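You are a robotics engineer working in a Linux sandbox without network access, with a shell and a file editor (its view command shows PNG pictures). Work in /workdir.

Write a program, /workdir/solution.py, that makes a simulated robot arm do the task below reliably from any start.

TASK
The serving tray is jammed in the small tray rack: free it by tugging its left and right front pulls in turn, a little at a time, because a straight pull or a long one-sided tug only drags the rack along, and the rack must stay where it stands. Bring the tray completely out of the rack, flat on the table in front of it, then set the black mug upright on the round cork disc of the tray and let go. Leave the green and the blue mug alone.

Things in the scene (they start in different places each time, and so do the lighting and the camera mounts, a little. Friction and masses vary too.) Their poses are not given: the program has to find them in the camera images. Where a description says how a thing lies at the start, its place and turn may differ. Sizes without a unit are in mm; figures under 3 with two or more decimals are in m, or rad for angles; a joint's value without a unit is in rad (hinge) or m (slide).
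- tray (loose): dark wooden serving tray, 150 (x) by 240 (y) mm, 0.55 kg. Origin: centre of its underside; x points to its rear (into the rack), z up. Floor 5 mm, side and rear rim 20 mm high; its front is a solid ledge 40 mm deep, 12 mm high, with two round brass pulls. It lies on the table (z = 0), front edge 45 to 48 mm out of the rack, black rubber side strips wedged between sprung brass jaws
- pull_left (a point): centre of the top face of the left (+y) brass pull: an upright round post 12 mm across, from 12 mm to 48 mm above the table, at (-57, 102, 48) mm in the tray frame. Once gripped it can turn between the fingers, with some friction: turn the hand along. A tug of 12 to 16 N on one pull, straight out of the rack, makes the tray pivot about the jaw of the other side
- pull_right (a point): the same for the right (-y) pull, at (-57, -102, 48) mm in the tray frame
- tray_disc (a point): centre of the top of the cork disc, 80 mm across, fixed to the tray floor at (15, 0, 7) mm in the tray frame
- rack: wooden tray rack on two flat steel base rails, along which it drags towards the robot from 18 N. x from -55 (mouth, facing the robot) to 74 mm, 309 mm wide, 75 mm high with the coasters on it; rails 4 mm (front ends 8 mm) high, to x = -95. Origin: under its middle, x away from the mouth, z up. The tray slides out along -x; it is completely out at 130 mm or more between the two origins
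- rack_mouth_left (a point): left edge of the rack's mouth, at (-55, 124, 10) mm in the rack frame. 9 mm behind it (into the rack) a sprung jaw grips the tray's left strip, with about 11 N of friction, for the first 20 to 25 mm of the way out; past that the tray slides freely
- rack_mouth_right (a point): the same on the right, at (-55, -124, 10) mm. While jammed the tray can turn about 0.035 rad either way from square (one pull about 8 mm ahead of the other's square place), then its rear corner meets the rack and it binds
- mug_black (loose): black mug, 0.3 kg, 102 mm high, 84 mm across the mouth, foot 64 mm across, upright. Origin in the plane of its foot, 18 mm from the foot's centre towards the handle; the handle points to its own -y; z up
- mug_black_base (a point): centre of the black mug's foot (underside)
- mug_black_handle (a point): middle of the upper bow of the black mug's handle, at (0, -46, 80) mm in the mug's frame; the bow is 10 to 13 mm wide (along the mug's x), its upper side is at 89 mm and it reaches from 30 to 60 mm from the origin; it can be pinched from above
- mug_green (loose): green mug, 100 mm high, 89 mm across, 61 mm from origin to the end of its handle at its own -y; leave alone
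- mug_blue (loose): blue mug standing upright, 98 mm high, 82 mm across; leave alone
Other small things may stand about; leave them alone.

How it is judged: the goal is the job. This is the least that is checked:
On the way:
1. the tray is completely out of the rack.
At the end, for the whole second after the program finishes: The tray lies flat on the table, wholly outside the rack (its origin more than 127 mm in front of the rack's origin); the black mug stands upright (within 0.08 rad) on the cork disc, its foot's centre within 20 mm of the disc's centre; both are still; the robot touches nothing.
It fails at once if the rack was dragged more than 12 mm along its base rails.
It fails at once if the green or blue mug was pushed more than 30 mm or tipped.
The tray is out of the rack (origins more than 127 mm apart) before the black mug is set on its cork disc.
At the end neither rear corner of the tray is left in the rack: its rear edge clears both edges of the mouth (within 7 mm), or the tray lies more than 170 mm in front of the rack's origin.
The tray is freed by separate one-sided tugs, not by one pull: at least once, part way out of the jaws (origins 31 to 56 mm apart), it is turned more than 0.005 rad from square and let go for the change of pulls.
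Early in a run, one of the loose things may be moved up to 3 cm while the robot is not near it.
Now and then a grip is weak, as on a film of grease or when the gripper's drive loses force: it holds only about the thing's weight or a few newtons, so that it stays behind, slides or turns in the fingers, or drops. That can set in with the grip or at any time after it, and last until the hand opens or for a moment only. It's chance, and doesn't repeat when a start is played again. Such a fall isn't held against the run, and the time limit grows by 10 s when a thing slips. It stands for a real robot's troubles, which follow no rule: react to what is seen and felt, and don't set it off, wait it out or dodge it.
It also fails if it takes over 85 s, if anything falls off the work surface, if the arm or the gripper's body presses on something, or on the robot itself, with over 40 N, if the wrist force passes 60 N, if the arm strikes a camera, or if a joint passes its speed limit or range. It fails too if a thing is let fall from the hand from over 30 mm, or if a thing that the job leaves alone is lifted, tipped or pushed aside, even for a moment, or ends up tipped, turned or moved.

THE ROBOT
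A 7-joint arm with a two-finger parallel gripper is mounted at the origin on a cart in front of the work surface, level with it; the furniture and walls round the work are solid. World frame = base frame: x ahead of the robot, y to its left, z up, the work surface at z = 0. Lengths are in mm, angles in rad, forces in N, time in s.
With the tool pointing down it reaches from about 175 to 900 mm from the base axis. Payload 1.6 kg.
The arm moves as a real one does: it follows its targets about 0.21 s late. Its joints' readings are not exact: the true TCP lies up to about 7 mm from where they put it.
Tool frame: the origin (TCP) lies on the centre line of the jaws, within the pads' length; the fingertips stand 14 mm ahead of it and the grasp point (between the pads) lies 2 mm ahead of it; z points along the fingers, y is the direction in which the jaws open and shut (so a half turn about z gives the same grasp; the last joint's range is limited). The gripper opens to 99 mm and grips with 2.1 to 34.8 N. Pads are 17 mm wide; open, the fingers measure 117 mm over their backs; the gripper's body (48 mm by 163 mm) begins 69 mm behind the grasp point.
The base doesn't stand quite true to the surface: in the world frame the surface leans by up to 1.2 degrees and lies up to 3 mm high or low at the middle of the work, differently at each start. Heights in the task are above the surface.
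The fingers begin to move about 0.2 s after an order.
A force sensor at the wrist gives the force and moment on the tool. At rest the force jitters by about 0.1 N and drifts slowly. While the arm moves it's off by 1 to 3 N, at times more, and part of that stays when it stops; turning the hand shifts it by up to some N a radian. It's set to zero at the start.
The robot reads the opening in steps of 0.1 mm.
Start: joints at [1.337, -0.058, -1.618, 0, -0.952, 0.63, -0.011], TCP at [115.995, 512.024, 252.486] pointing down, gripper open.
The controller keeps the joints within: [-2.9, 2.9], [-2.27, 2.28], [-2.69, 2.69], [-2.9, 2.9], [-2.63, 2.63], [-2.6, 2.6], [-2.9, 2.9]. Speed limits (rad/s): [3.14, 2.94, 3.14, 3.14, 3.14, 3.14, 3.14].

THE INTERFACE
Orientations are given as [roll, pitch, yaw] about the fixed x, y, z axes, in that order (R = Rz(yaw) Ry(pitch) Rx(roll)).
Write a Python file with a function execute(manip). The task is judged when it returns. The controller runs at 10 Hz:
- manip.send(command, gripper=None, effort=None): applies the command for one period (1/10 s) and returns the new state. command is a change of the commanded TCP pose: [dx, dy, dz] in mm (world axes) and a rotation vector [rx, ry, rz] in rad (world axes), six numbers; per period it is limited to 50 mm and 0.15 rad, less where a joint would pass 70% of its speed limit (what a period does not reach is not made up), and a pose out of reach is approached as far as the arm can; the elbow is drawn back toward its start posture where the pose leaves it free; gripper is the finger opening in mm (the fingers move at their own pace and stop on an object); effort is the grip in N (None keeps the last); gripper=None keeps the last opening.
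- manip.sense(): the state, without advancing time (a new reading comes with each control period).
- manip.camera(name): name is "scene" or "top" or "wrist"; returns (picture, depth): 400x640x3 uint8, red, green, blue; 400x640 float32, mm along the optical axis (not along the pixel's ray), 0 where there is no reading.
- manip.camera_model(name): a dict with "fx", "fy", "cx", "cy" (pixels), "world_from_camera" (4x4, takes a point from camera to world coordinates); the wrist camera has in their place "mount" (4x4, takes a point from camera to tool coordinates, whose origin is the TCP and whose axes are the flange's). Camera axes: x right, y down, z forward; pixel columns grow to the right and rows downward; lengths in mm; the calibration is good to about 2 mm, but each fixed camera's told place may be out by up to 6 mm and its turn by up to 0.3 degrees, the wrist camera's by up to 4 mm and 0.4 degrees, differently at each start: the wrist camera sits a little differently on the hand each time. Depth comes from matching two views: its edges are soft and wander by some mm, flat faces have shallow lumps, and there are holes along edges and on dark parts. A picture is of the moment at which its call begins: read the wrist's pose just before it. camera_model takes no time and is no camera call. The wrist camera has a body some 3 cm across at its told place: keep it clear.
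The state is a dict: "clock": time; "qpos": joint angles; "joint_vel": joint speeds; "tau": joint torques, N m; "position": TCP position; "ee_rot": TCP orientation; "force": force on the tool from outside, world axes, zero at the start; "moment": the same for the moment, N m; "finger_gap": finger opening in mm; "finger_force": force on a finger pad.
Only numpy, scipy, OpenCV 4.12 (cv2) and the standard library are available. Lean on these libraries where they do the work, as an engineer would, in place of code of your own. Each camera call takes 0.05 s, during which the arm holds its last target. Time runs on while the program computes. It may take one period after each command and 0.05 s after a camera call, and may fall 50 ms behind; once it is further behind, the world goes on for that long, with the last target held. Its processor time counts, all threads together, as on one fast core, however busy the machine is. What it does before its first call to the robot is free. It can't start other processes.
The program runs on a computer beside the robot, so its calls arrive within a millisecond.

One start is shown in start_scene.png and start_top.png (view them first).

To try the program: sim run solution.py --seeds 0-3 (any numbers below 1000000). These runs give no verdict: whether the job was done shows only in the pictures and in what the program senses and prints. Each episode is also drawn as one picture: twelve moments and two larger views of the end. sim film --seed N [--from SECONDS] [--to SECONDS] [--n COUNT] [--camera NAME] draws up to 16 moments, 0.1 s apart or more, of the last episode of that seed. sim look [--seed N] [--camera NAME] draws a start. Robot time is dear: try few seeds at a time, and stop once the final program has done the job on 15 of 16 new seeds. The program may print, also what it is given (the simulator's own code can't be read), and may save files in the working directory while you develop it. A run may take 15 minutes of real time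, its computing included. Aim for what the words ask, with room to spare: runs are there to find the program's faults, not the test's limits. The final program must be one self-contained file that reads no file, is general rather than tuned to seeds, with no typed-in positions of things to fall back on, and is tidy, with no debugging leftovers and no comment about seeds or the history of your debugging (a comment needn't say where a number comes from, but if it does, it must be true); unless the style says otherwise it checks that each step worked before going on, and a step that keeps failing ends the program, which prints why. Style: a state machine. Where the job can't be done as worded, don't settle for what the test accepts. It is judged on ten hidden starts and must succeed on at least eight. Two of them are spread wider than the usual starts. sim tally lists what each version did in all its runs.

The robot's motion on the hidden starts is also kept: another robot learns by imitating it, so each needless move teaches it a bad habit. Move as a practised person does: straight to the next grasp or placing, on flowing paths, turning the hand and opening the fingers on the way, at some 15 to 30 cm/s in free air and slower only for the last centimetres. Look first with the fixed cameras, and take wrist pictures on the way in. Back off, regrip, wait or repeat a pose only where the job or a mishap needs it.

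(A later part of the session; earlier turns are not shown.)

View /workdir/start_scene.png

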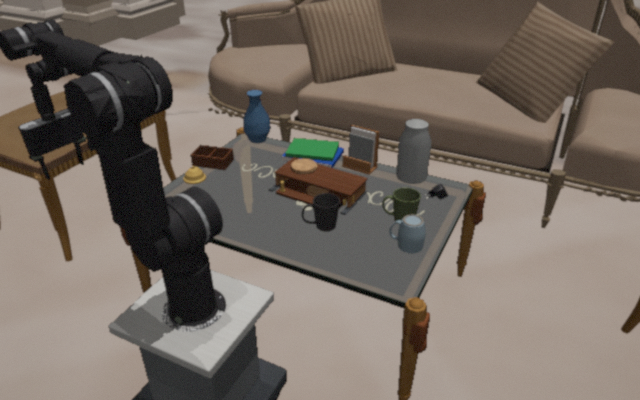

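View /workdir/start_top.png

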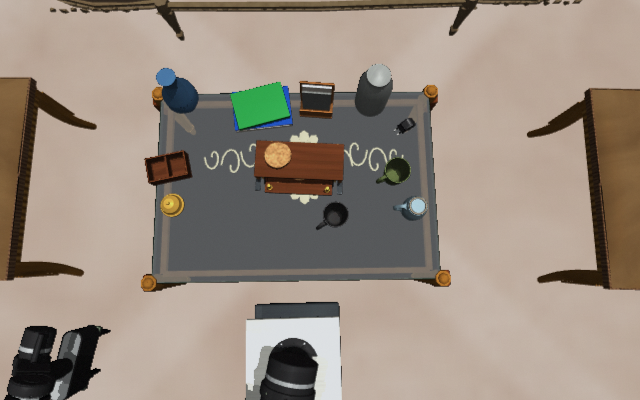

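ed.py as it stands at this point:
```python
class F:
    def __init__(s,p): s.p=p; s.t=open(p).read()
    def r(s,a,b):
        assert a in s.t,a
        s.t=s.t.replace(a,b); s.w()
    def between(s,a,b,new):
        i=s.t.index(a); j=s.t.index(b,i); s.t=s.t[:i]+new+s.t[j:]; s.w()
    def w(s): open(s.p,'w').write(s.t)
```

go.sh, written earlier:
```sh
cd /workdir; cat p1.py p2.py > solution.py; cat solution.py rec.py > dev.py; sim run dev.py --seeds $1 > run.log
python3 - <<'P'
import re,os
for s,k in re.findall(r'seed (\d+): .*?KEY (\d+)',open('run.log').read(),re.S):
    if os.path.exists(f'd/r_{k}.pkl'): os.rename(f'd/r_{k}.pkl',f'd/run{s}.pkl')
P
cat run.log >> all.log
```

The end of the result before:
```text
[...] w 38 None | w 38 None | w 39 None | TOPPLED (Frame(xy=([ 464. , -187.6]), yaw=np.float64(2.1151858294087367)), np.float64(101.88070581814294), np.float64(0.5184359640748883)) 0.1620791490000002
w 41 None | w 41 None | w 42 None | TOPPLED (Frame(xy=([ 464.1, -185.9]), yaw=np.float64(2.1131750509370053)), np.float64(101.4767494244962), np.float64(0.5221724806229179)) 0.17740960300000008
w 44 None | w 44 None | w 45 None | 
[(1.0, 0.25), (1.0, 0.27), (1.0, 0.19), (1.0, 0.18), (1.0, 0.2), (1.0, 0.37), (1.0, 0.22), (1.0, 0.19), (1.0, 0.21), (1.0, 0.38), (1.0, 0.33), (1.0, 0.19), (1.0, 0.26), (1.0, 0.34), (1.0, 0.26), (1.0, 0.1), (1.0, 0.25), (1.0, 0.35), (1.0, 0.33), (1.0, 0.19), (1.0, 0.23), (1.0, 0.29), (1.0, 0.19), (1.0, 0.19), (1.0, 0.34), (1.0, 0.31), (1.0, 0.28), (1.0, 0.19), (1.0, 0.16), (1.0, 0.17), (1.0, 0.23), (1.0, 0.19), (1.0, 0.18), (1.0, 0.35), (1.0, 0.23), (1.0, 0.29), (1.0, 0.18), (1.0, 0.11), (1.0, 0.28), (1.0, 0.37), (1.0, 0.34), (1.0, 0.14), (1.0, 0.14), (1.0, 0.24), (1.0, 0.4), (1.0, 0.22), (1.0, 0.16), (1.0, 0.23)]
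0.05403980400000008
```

```bash
cd /workdir; python3 - <<'E'
from ed import F
r=F('rec.py')
r.r("        st=s.m.send(c,","""        if s.tag=='carry_mug' and INJ and not s.done:
            s.n+=1
            if s.n>=INJ[1]:
                if INJ[0]=='weak': effort=2.1
                else: gripper=90 if s.n<INJ[1]+2 else 0
        elif s.n: s.done=True
        st=s.m.send(c,""")
r.r("s.job=None","s.job=None; s.n=0; s.done=False")
r.r("        print('DONE'","            if r.tag=='search_mug': print('      toppled',j.toppled)\n        print('DONE'")
g=F('go.sh');g.r('> dev.py;','> dev.py; echo "INJ=${2:-None}" >> dev.py;')
E
bash go.sh 66; cat run.log; bash go.sh 6 "('weak',4)"; cat run.log;  bash go.sh 7,8 "('drop',17)"; cat run.log
```

```text
seed 66: ran (41.34 s, 0.34 s of it while the program computed)
  peaks (forces smoothed over 0.04 s; joint_speed as a share of its limit): {'wrist_N': 15.71, 'joint_speed': 0.21}
  printed:
      0.0 survey       side  1 out  26.5 skew  0.000 drag  0.0 free  gap 99.1 mug [ 507.7 -127. ] 2.09 m-d [-171.  -133.4]
      4.5 reach_mug    side  1 out  26.5 skew  0.000 drag  0.0 free  gap 99.0 mug [ 515.7 -144. ] 1.97 m-d [-163.  -150.4]
      6.8 carry_mug    side  1 out  26.5 skew  0.000 drag  0.0 free  gap 81.9 mug [ 466.5 -203.7] 1.97 m-d [-212.2 -210.1]
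      8.1 release_mug  side  1 out  26.5 skew  0.000 drag  0.0 free  gap 99.0 mug [ 466.3 -203.6] 1.98 m-d [-212.4 -210. ]
     10.8 reach_pull   side  1 out  24.4 skew -0.008 drag -0.0 free  gap 42.0 h-p [-0.   0.3] F [ 2.2 -0.2 -0.4  0.1]
     12.1 tug          side  1 out  27.4 skew  0.024 drag -0.0 free  gap 10.8 h-p [0.4 0.8] F [15.2 15.2 -1.1 -2.7]
     14.3 reach_pull   side -1 out  28.5 skew  0.030 drag -1.5 free  gap 42.0 h-p [0.1 1. ] F [ 2.   0.2  0.4 -0.2]
     15.3 tug          side -1 out  35.4 skew -0.027 drag -1.5 free  gap 3.9 h-p [ 0.3 -1.6] F [ 3.9 -3.  -1.2  0.5]
     16.2 reach_pull   side -1 out  28.4 skew  0.030 drag -1.6 free  gap 42.0 h-p [-1.9 -0.2] F [ 0.3 -0.4  0.6  0. ]
     17.6 tug          side -1 out  34.5 skew -0.018 drag -1.6 free  gap 10.8 h-p [-0.1  0.1] F [15.  15.   1.3 -2.6]
     19.9 reach_pull   side  1 out  35.6 skew -0.026 drag  0.1 free  gap 42.0 h-p [ 0.2 -0.1] F [ 2.1  0.2 -0.6  0.2]
     20.9 tug          side  1 out  42.5 skew  0.030 drag  0.1 free  gap 4.2 h-p [0.2 2.6] F [ 3.2 -3.7  1.1 -0.4]
     21.8 reach_pull   side  1 out  34.9 skew -0.025 drag  0.3 free  gap 42.0 h-p [-2.   0.9] F [ 0.8 -0.1 -0.1 -0.3]
     23.3 tug          side  1 out  40.9 skew  0.028 drag  0.3 free  gap 10.8 h-p [0.  1.4] F [14.1 14.1 -1.5 -3.2]
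     25.6 reach_pull   side -1 out  43.7 skew  0.036 drag -1.6 free  gap 42.0 h-p [0.1 1. ] F [ 2.   0.5 -0.1 -0.1]
     26.8 tug          side -1 out  51.7 skew -0.012 drag -1.8 free {-1} gap 10.8 h-p [ 1.5 -1. ] F [10.9  2.3 -0.2  5.6]
     29.1 reach_pull   side  1 out  53.7 skew -0.034 drag -0.1 free {-1} gap 42.0 h-p [ 0.2 -0.1] F [ 1.1 -0.4  0.3  0.1]
     31.6 draw         side  1 out 158.1 skew -0.022 drag  0.2 free {-1} gap 10.8 h-p [1.7 0.1] F [ 4.   0.8 -0.2 -1.5]
     34.9 reach_mug    side  1 out 159.0 skew -0.037 drag  0.2 free {-1} gap 99.0 mug [ 466.3 -203.7] 1.98 m-d [ -79.3 -199.9]
     38.6 carry_mug    side  1 out 159.0 skew -0.037 drag  0.2 free {-1} gap 81.8 mug [545.9  -3.7] 1.98 m-d [0.3 0.1]
     39.9 release_mug  side  1 out 160.5 skew -0.034 drag -1.7 free {-1} gap 99.0 mug [545.7  -4.1] 1.97 m-d [-0.3 -2.6]
    DONE dict_values([2, 6, 1])
    KEY 111936390
seed 66 drawn, picture: /workdir/pics/film_36_66.png
1 run
seed 6: ran (30.27 s, 0.37 s of it while the program computed)
  peaks (forces smoothed over 0.04 s; joint_speed as a share of its limit): {'wrist_N': 14.39, 'joint_speed': 0.17}
  printed:
      0.0 survey       side  1 out  26.5 skew  0.000 drag  0.0 free  gap 99.1 mug [ 534.1 -257.4] 1.96 m-d [-146.8 -226. ]
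      4.0 reach_pull   side  1 out  23.0 skew -0.004 drag -0.0 free  gap 42.0 h-p [-0.1  0.5] F [ 2.   0.2 -1.  -0.5]
      5.3 tug          side  1 out  26.1 skew  0.024 drag -0.0 free  gap 10.7 h-p [0.3 0.5] F [13.8 13.8 -1.9 -2.7]
      7.6 reach_pull   side -1 out  26.7 skew  0.023 drag -1.5 free  gap 42.0 h-p [0. 1.] F [ 0.9  0.  -0.6  0.5]
      8.9 tug          side -1 out  31.5 skew -0.017 drag -1.5 free  gap 10.7 h-p [ 0.3 -0. ] F [13.7 13.2  1.3 -1. ]
     11.1 reach_pull   side  1 out  32.9 skew -0.023 drag -0.2 free  gap 42.0 h-p [ 0.2 -0.1] F [ 1.2 -0.1  0.4  0.4]
     12.5 tug          side  1 out  37.8 skew  0.014 drag -0.2 free  gap 10.7 h-p [0.2 1. ] F [14.3 14.3 -2.8 -1.9]
     14.8 reach_pull   side -1 out  39.2 skew  0.024 drag -1.8 free  gap 42.0 h-p [-0.1  1. ] F [ 1.2  0.1  0.  -0.3]
     16.1 tug          side -1 out  46.8 skew -0.026 drag -1.7 free {-1} gap 10.7 h-p [ 2.2 -1.3] F [13.5  3.9 -1.6  9.3]
     18.4 reach_pull   side  1 out  46.9 skew -0.037 drag -0.2 free {-1} gap 42.0 h-p [ 0.1 -0.1] F [ 2.3 -0.2  0.2 -0.1]
     21.0 draw         side  1 out 158.0 skew -0.023 drag -0.0 free {-1} gap 10.7 h-p [2.  0.1] F [10.3  0.3  0.2 -2.8]
     24.4 reach_mug    side  1 out 159.4 skew -0.046 drag -0.0 free {-1} gap 99.0 mug [ 549. -257.] 1.91 m-d [   8.1 -225.2]
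     27.6 carry_mug    side  1 out 159.4 skew -0.046 drag -0.0 free {-1} gap 82.9 mug [541.3 -31.7] 1.91 m-d [0.4 0.1]
     28.8 release_mug  side  1 out 159.5 skew -0.044 drag -1.3 free {-1} gap 99.0 mug [542.1 -41. ] 1.92 m-d [ -0.2 -11.5]
    DONE dict_values([4, 1, 1])
    KEY 95718636
seed 6 drawn, picture: /workdir/pics/film_37_6.png
1 run
seed 7: ran (43.19 s, 0.29 s of it while the program computed)
  peaks (forces smoothed over 0.04 s; joint_speed as a share of its limit): {'wrist_N': 14.42, 'joint_speed': 0.49}
  printed:
      0.0 survey       side  1 out  26.5 skew  0.000 drag  0.0 free  gap 99.1 mug [ 351.4 -329.2] 1.41 m-d [-325.2 -448.2]
      3.7 reach_pull   side  1 out  25.6 skew  0.007 drag -0.0 free  gap 42.0 h-p [-0.2  0.5] F [ 2.5 -0.2 -0.6 -0.3]
      4.7 tug          side  1 out  26.3 skew  0.007 drag -0.1 free  gap 10.9 h-p [-1.4  1. ] F [4.5 4.5 1.3 0.8]
      7.0 reach_pull   side -1 out  24.6 skew  0.009 drag -0.8 free  gap 42.0 h-p [-0.1  0.8] F [ 0.4 -0.2  0.   0.6]
      8.2 tug          side -1 out  31.5 skew -0.048 drag -0.8 free  gap 4.5 h-p [ 0.1 -1.9] F [11.1 -0.2  0.9  0.2]
      9.1 reach_pull   side -1 out  24.5 skew  0.009 drag -0.8 free  gap 42.0 h-p [-2.1  0.6] F [ 0.7  0.7  0.1 -1.2]
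     10.4 tug          side -1 out  28.4 skew -0.021 drag -0.8 free  gap 10.7 h-p [-0.2  0.2] F [13.1 12.8 -1.2 -1.9]
     12.7 reach_pull   side  1 out  29.4 skew -0.028 drag  0.0 free  gap 42.0 h-p [0.1 0. ] F [ 1.3 -0.3  0.6  0.7]
     14.1 tug          side  1 out  34.5 skew  0.013 drag  0.0 free  gap 10.7 h-p [0.2 0.8] F [14.5 13.5 -3.3 -1.3]
     16.3 reach_pull   side -1 out  35.9 skew  0.024 drag -0.9 free  gap 42.0 h-p [-0.3  0.9] F [ 1.6 -0.3 -0.7 -0.1]
     17.6 tug          side -1 out  40.7 skew -0.017 drag -0.9 free  gap 10.7 h-p [ 0.1 -0.2] F [13.4 13.4 -0.8 -1.7]
     19.9 reach_pull   side  1 out  43.0 skew -0.033 drag  0.3 free  gap 42.0 h-p [ 0.3 -0.1] F [2.5 0.6 0.5 0.1]
     21.2 tug          side  1 out  52.3 skew  0.015 drag -0.0 free {1} gap 10.7 h-p [1.4 2.1] F [10.2  2.3 -0.4  4.3]
     23.5 reach_pull   side -1 out  53.3 skew  0.034 drag -1.1 free {1} gap 42.0 h-p [-0.2  0.9] F [ 0.9 -1.  -0.2 -0.2]
     26.0 draw         side -1 out 156.2 skew  0.009 drag -1.1 free {1} gap 10.7 h-p [1.8 0.9] F [ 4.1  3.1 -0.6  6.6]
     29.9 reach_mug    side -1 out 156.1 skew  0.013 drag -1.1 free {1} gap 99.0 mug [ 328.2 -337.6] 1.33 m-d [-214.4 -462.1]
     33.0 carry_mug    side -1 out 156.1 skew  0.013 drag -1.1 free {1} gap 8.5 mug [510.6 -78.5] 1.33 m-d [ -32.1 -203.1]
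     34.0 release_mug  side -1 out 155.6 skew  0.013 drag -1.1 free {1} gap 99.0 mug [ 493.5 -120.6] 1.4 m-d [ -49.8 -247.2]
     37.4 reach_mug    side -1 out 155.6 skew  0.013 drag -1.1 free {1} gap 99.0 mug [ 493.9 -123.1] 1.39 m-d [ -49.4 -249.7]
     40.6 carry_mug    side -1 out 155.6 skew  0.013 drag -1.1 free {1} gap 81.9 mug [543.7 126.8] 1.39 m-d [0.4 0.2]
     41.8 release_mug  side -1 out 156.3 skew  0.021 drag -0.8 free {1} gap 99.0 mug [543.1 125.8] 1.38 m-d [1.1 2.1]
    DONE dict_values([6, 1, 2])
    KEY 97699203
seed 8: ran (36.64 s, 0.39 s of it while the program computed)
  peaks (forces smoothed over 0.04 s; joint_speed as a share of its limit): {'wrist_N': 14.95, 'joint_speed': 0.31}
  printed:
      0.0 survey       side  1 out  26.5 skew  0.000 drag  0.0 free  gap 99.1 mug [ 447.9 -337. ] 1.53 m-d [-207.9 -486.9]
      3.5 reach_pull   side  1 out  23.1 skew -0.006 drag -0.0 free  gap 42.0 h-p [-0.2  0.2] F [ 3.  -0.5  1.4 -0.3]
      4.8 tug          side  1 out  26.1 skew  0.020 drag -0.0 free  gap 10.7 h-p [0.3 0.5] F [15.3 15.3 -0.4 -2.4]
      7.1 reach_pull   side -1 out  26.9 skew  0.025 drag -2.6 free  gap 42.0 h-p [-0.2  0.7] F [ 1.7  0.4  0.4 -0.3]
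      8.5 tug          side -1 out  32.8 skew -0.021 drag -2.6 free  gap 10.7 h-p [ 0.2 -0.8] F [13.7 13.7  3.  -2.7]
     10.7 reach_pull   side  1 out  33.2 skew -0.027 drag -0.1 free  gap 42.0 h-p [ 0.2 -0.4] F [ 1.1 -0.2 -0.4  0.9]
     12.1 tug          side  1 out  38.2 skew  0.014 drag -0.1 free  gap 10.7 h-p [0.2 0.4] F [14.6 13.7 -0.3 -1.2]
     14.4 reach_pull   side -1 out  40.0 skew  0.025 drag -2.7 free  gap 42.0 h-p [-0.3  0.5] F [ 2.1  0.1  0.6 -0.2]
     15.7 tug          side -1 out  46.7 skew -0.027 drag -2.7 free  gap 10.7 h-p [ 0.1 -2.4] F [12.9  7.5  2.3  2.2]
     17.9 reach_pull   side  1 out  47.5 skew -0.036 drag  0.1 free  gap 42.0 h-p [ 0.3 -0.4] F [ 0.5 -0.7 -0.7 -0.2]
     19.2 tug          side  1 out  57.3 skew  0.011 drag -0.2 free {1} gap 10.7 h-p [1.5 2. ] F [8.5 1.3 1.1 2. ]
     20.8 draw         side  1 out 154.4 skew  0.002 drag  0.6 free {1} gap 10.7 h-p [1.6 2.2] F [ 3.   0.4 -0.  -2.9]
     25.0 reach_mug    side -1 out 149.3 skew  0.051 drag  0.6 free {1} gap 99.0 mug [ 460.5 -329.8] 1.5 m-d [ -67.2 -467.6]
     28.0 carry_mug    side -1 out 149.3 skew  0.051 drag  0.6 free {1} gap 34.5 mug [530.3 -22.1] 1.5 m-d [   2.7 -159.9]
     29.4 search_mug   side -1 out 145.9 skew  0.049 drag  0.6 free {1} gap 99.0 mug [529.  -66.3] 2.11 m-d [  -1.8 -207.6]
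          toppled None
     31.1 reach_mug    side -1 out 145.9 skew  0.049 drag  0.6 free {1} gap 99.0 mug [529.9 -66.7] 2.09 m-d [  -0.9 -208. ]
     33.9 carry_mug    side -1 out 145.9 skew  0.049 drag  0.6 free {1} gap 81.8 mug [531. 141.] 2.09 m-d [ 0.1 -0.3]
     35.1 release_mug  side -1 out 150.6 skew  0.051 drag -1.4 free {1} gap 99.0 mug [530.4 141. ] 2.1 m-d [2.1 0.2]
    DONE dict_values([5, 1, 1, 1])
    KEY 113383075
seed 7 drawn, picture: /workdir/pics/film_39_7.png
seed 8 drawn, picture: /workdir/pics/film_39_8.png
2 run
```

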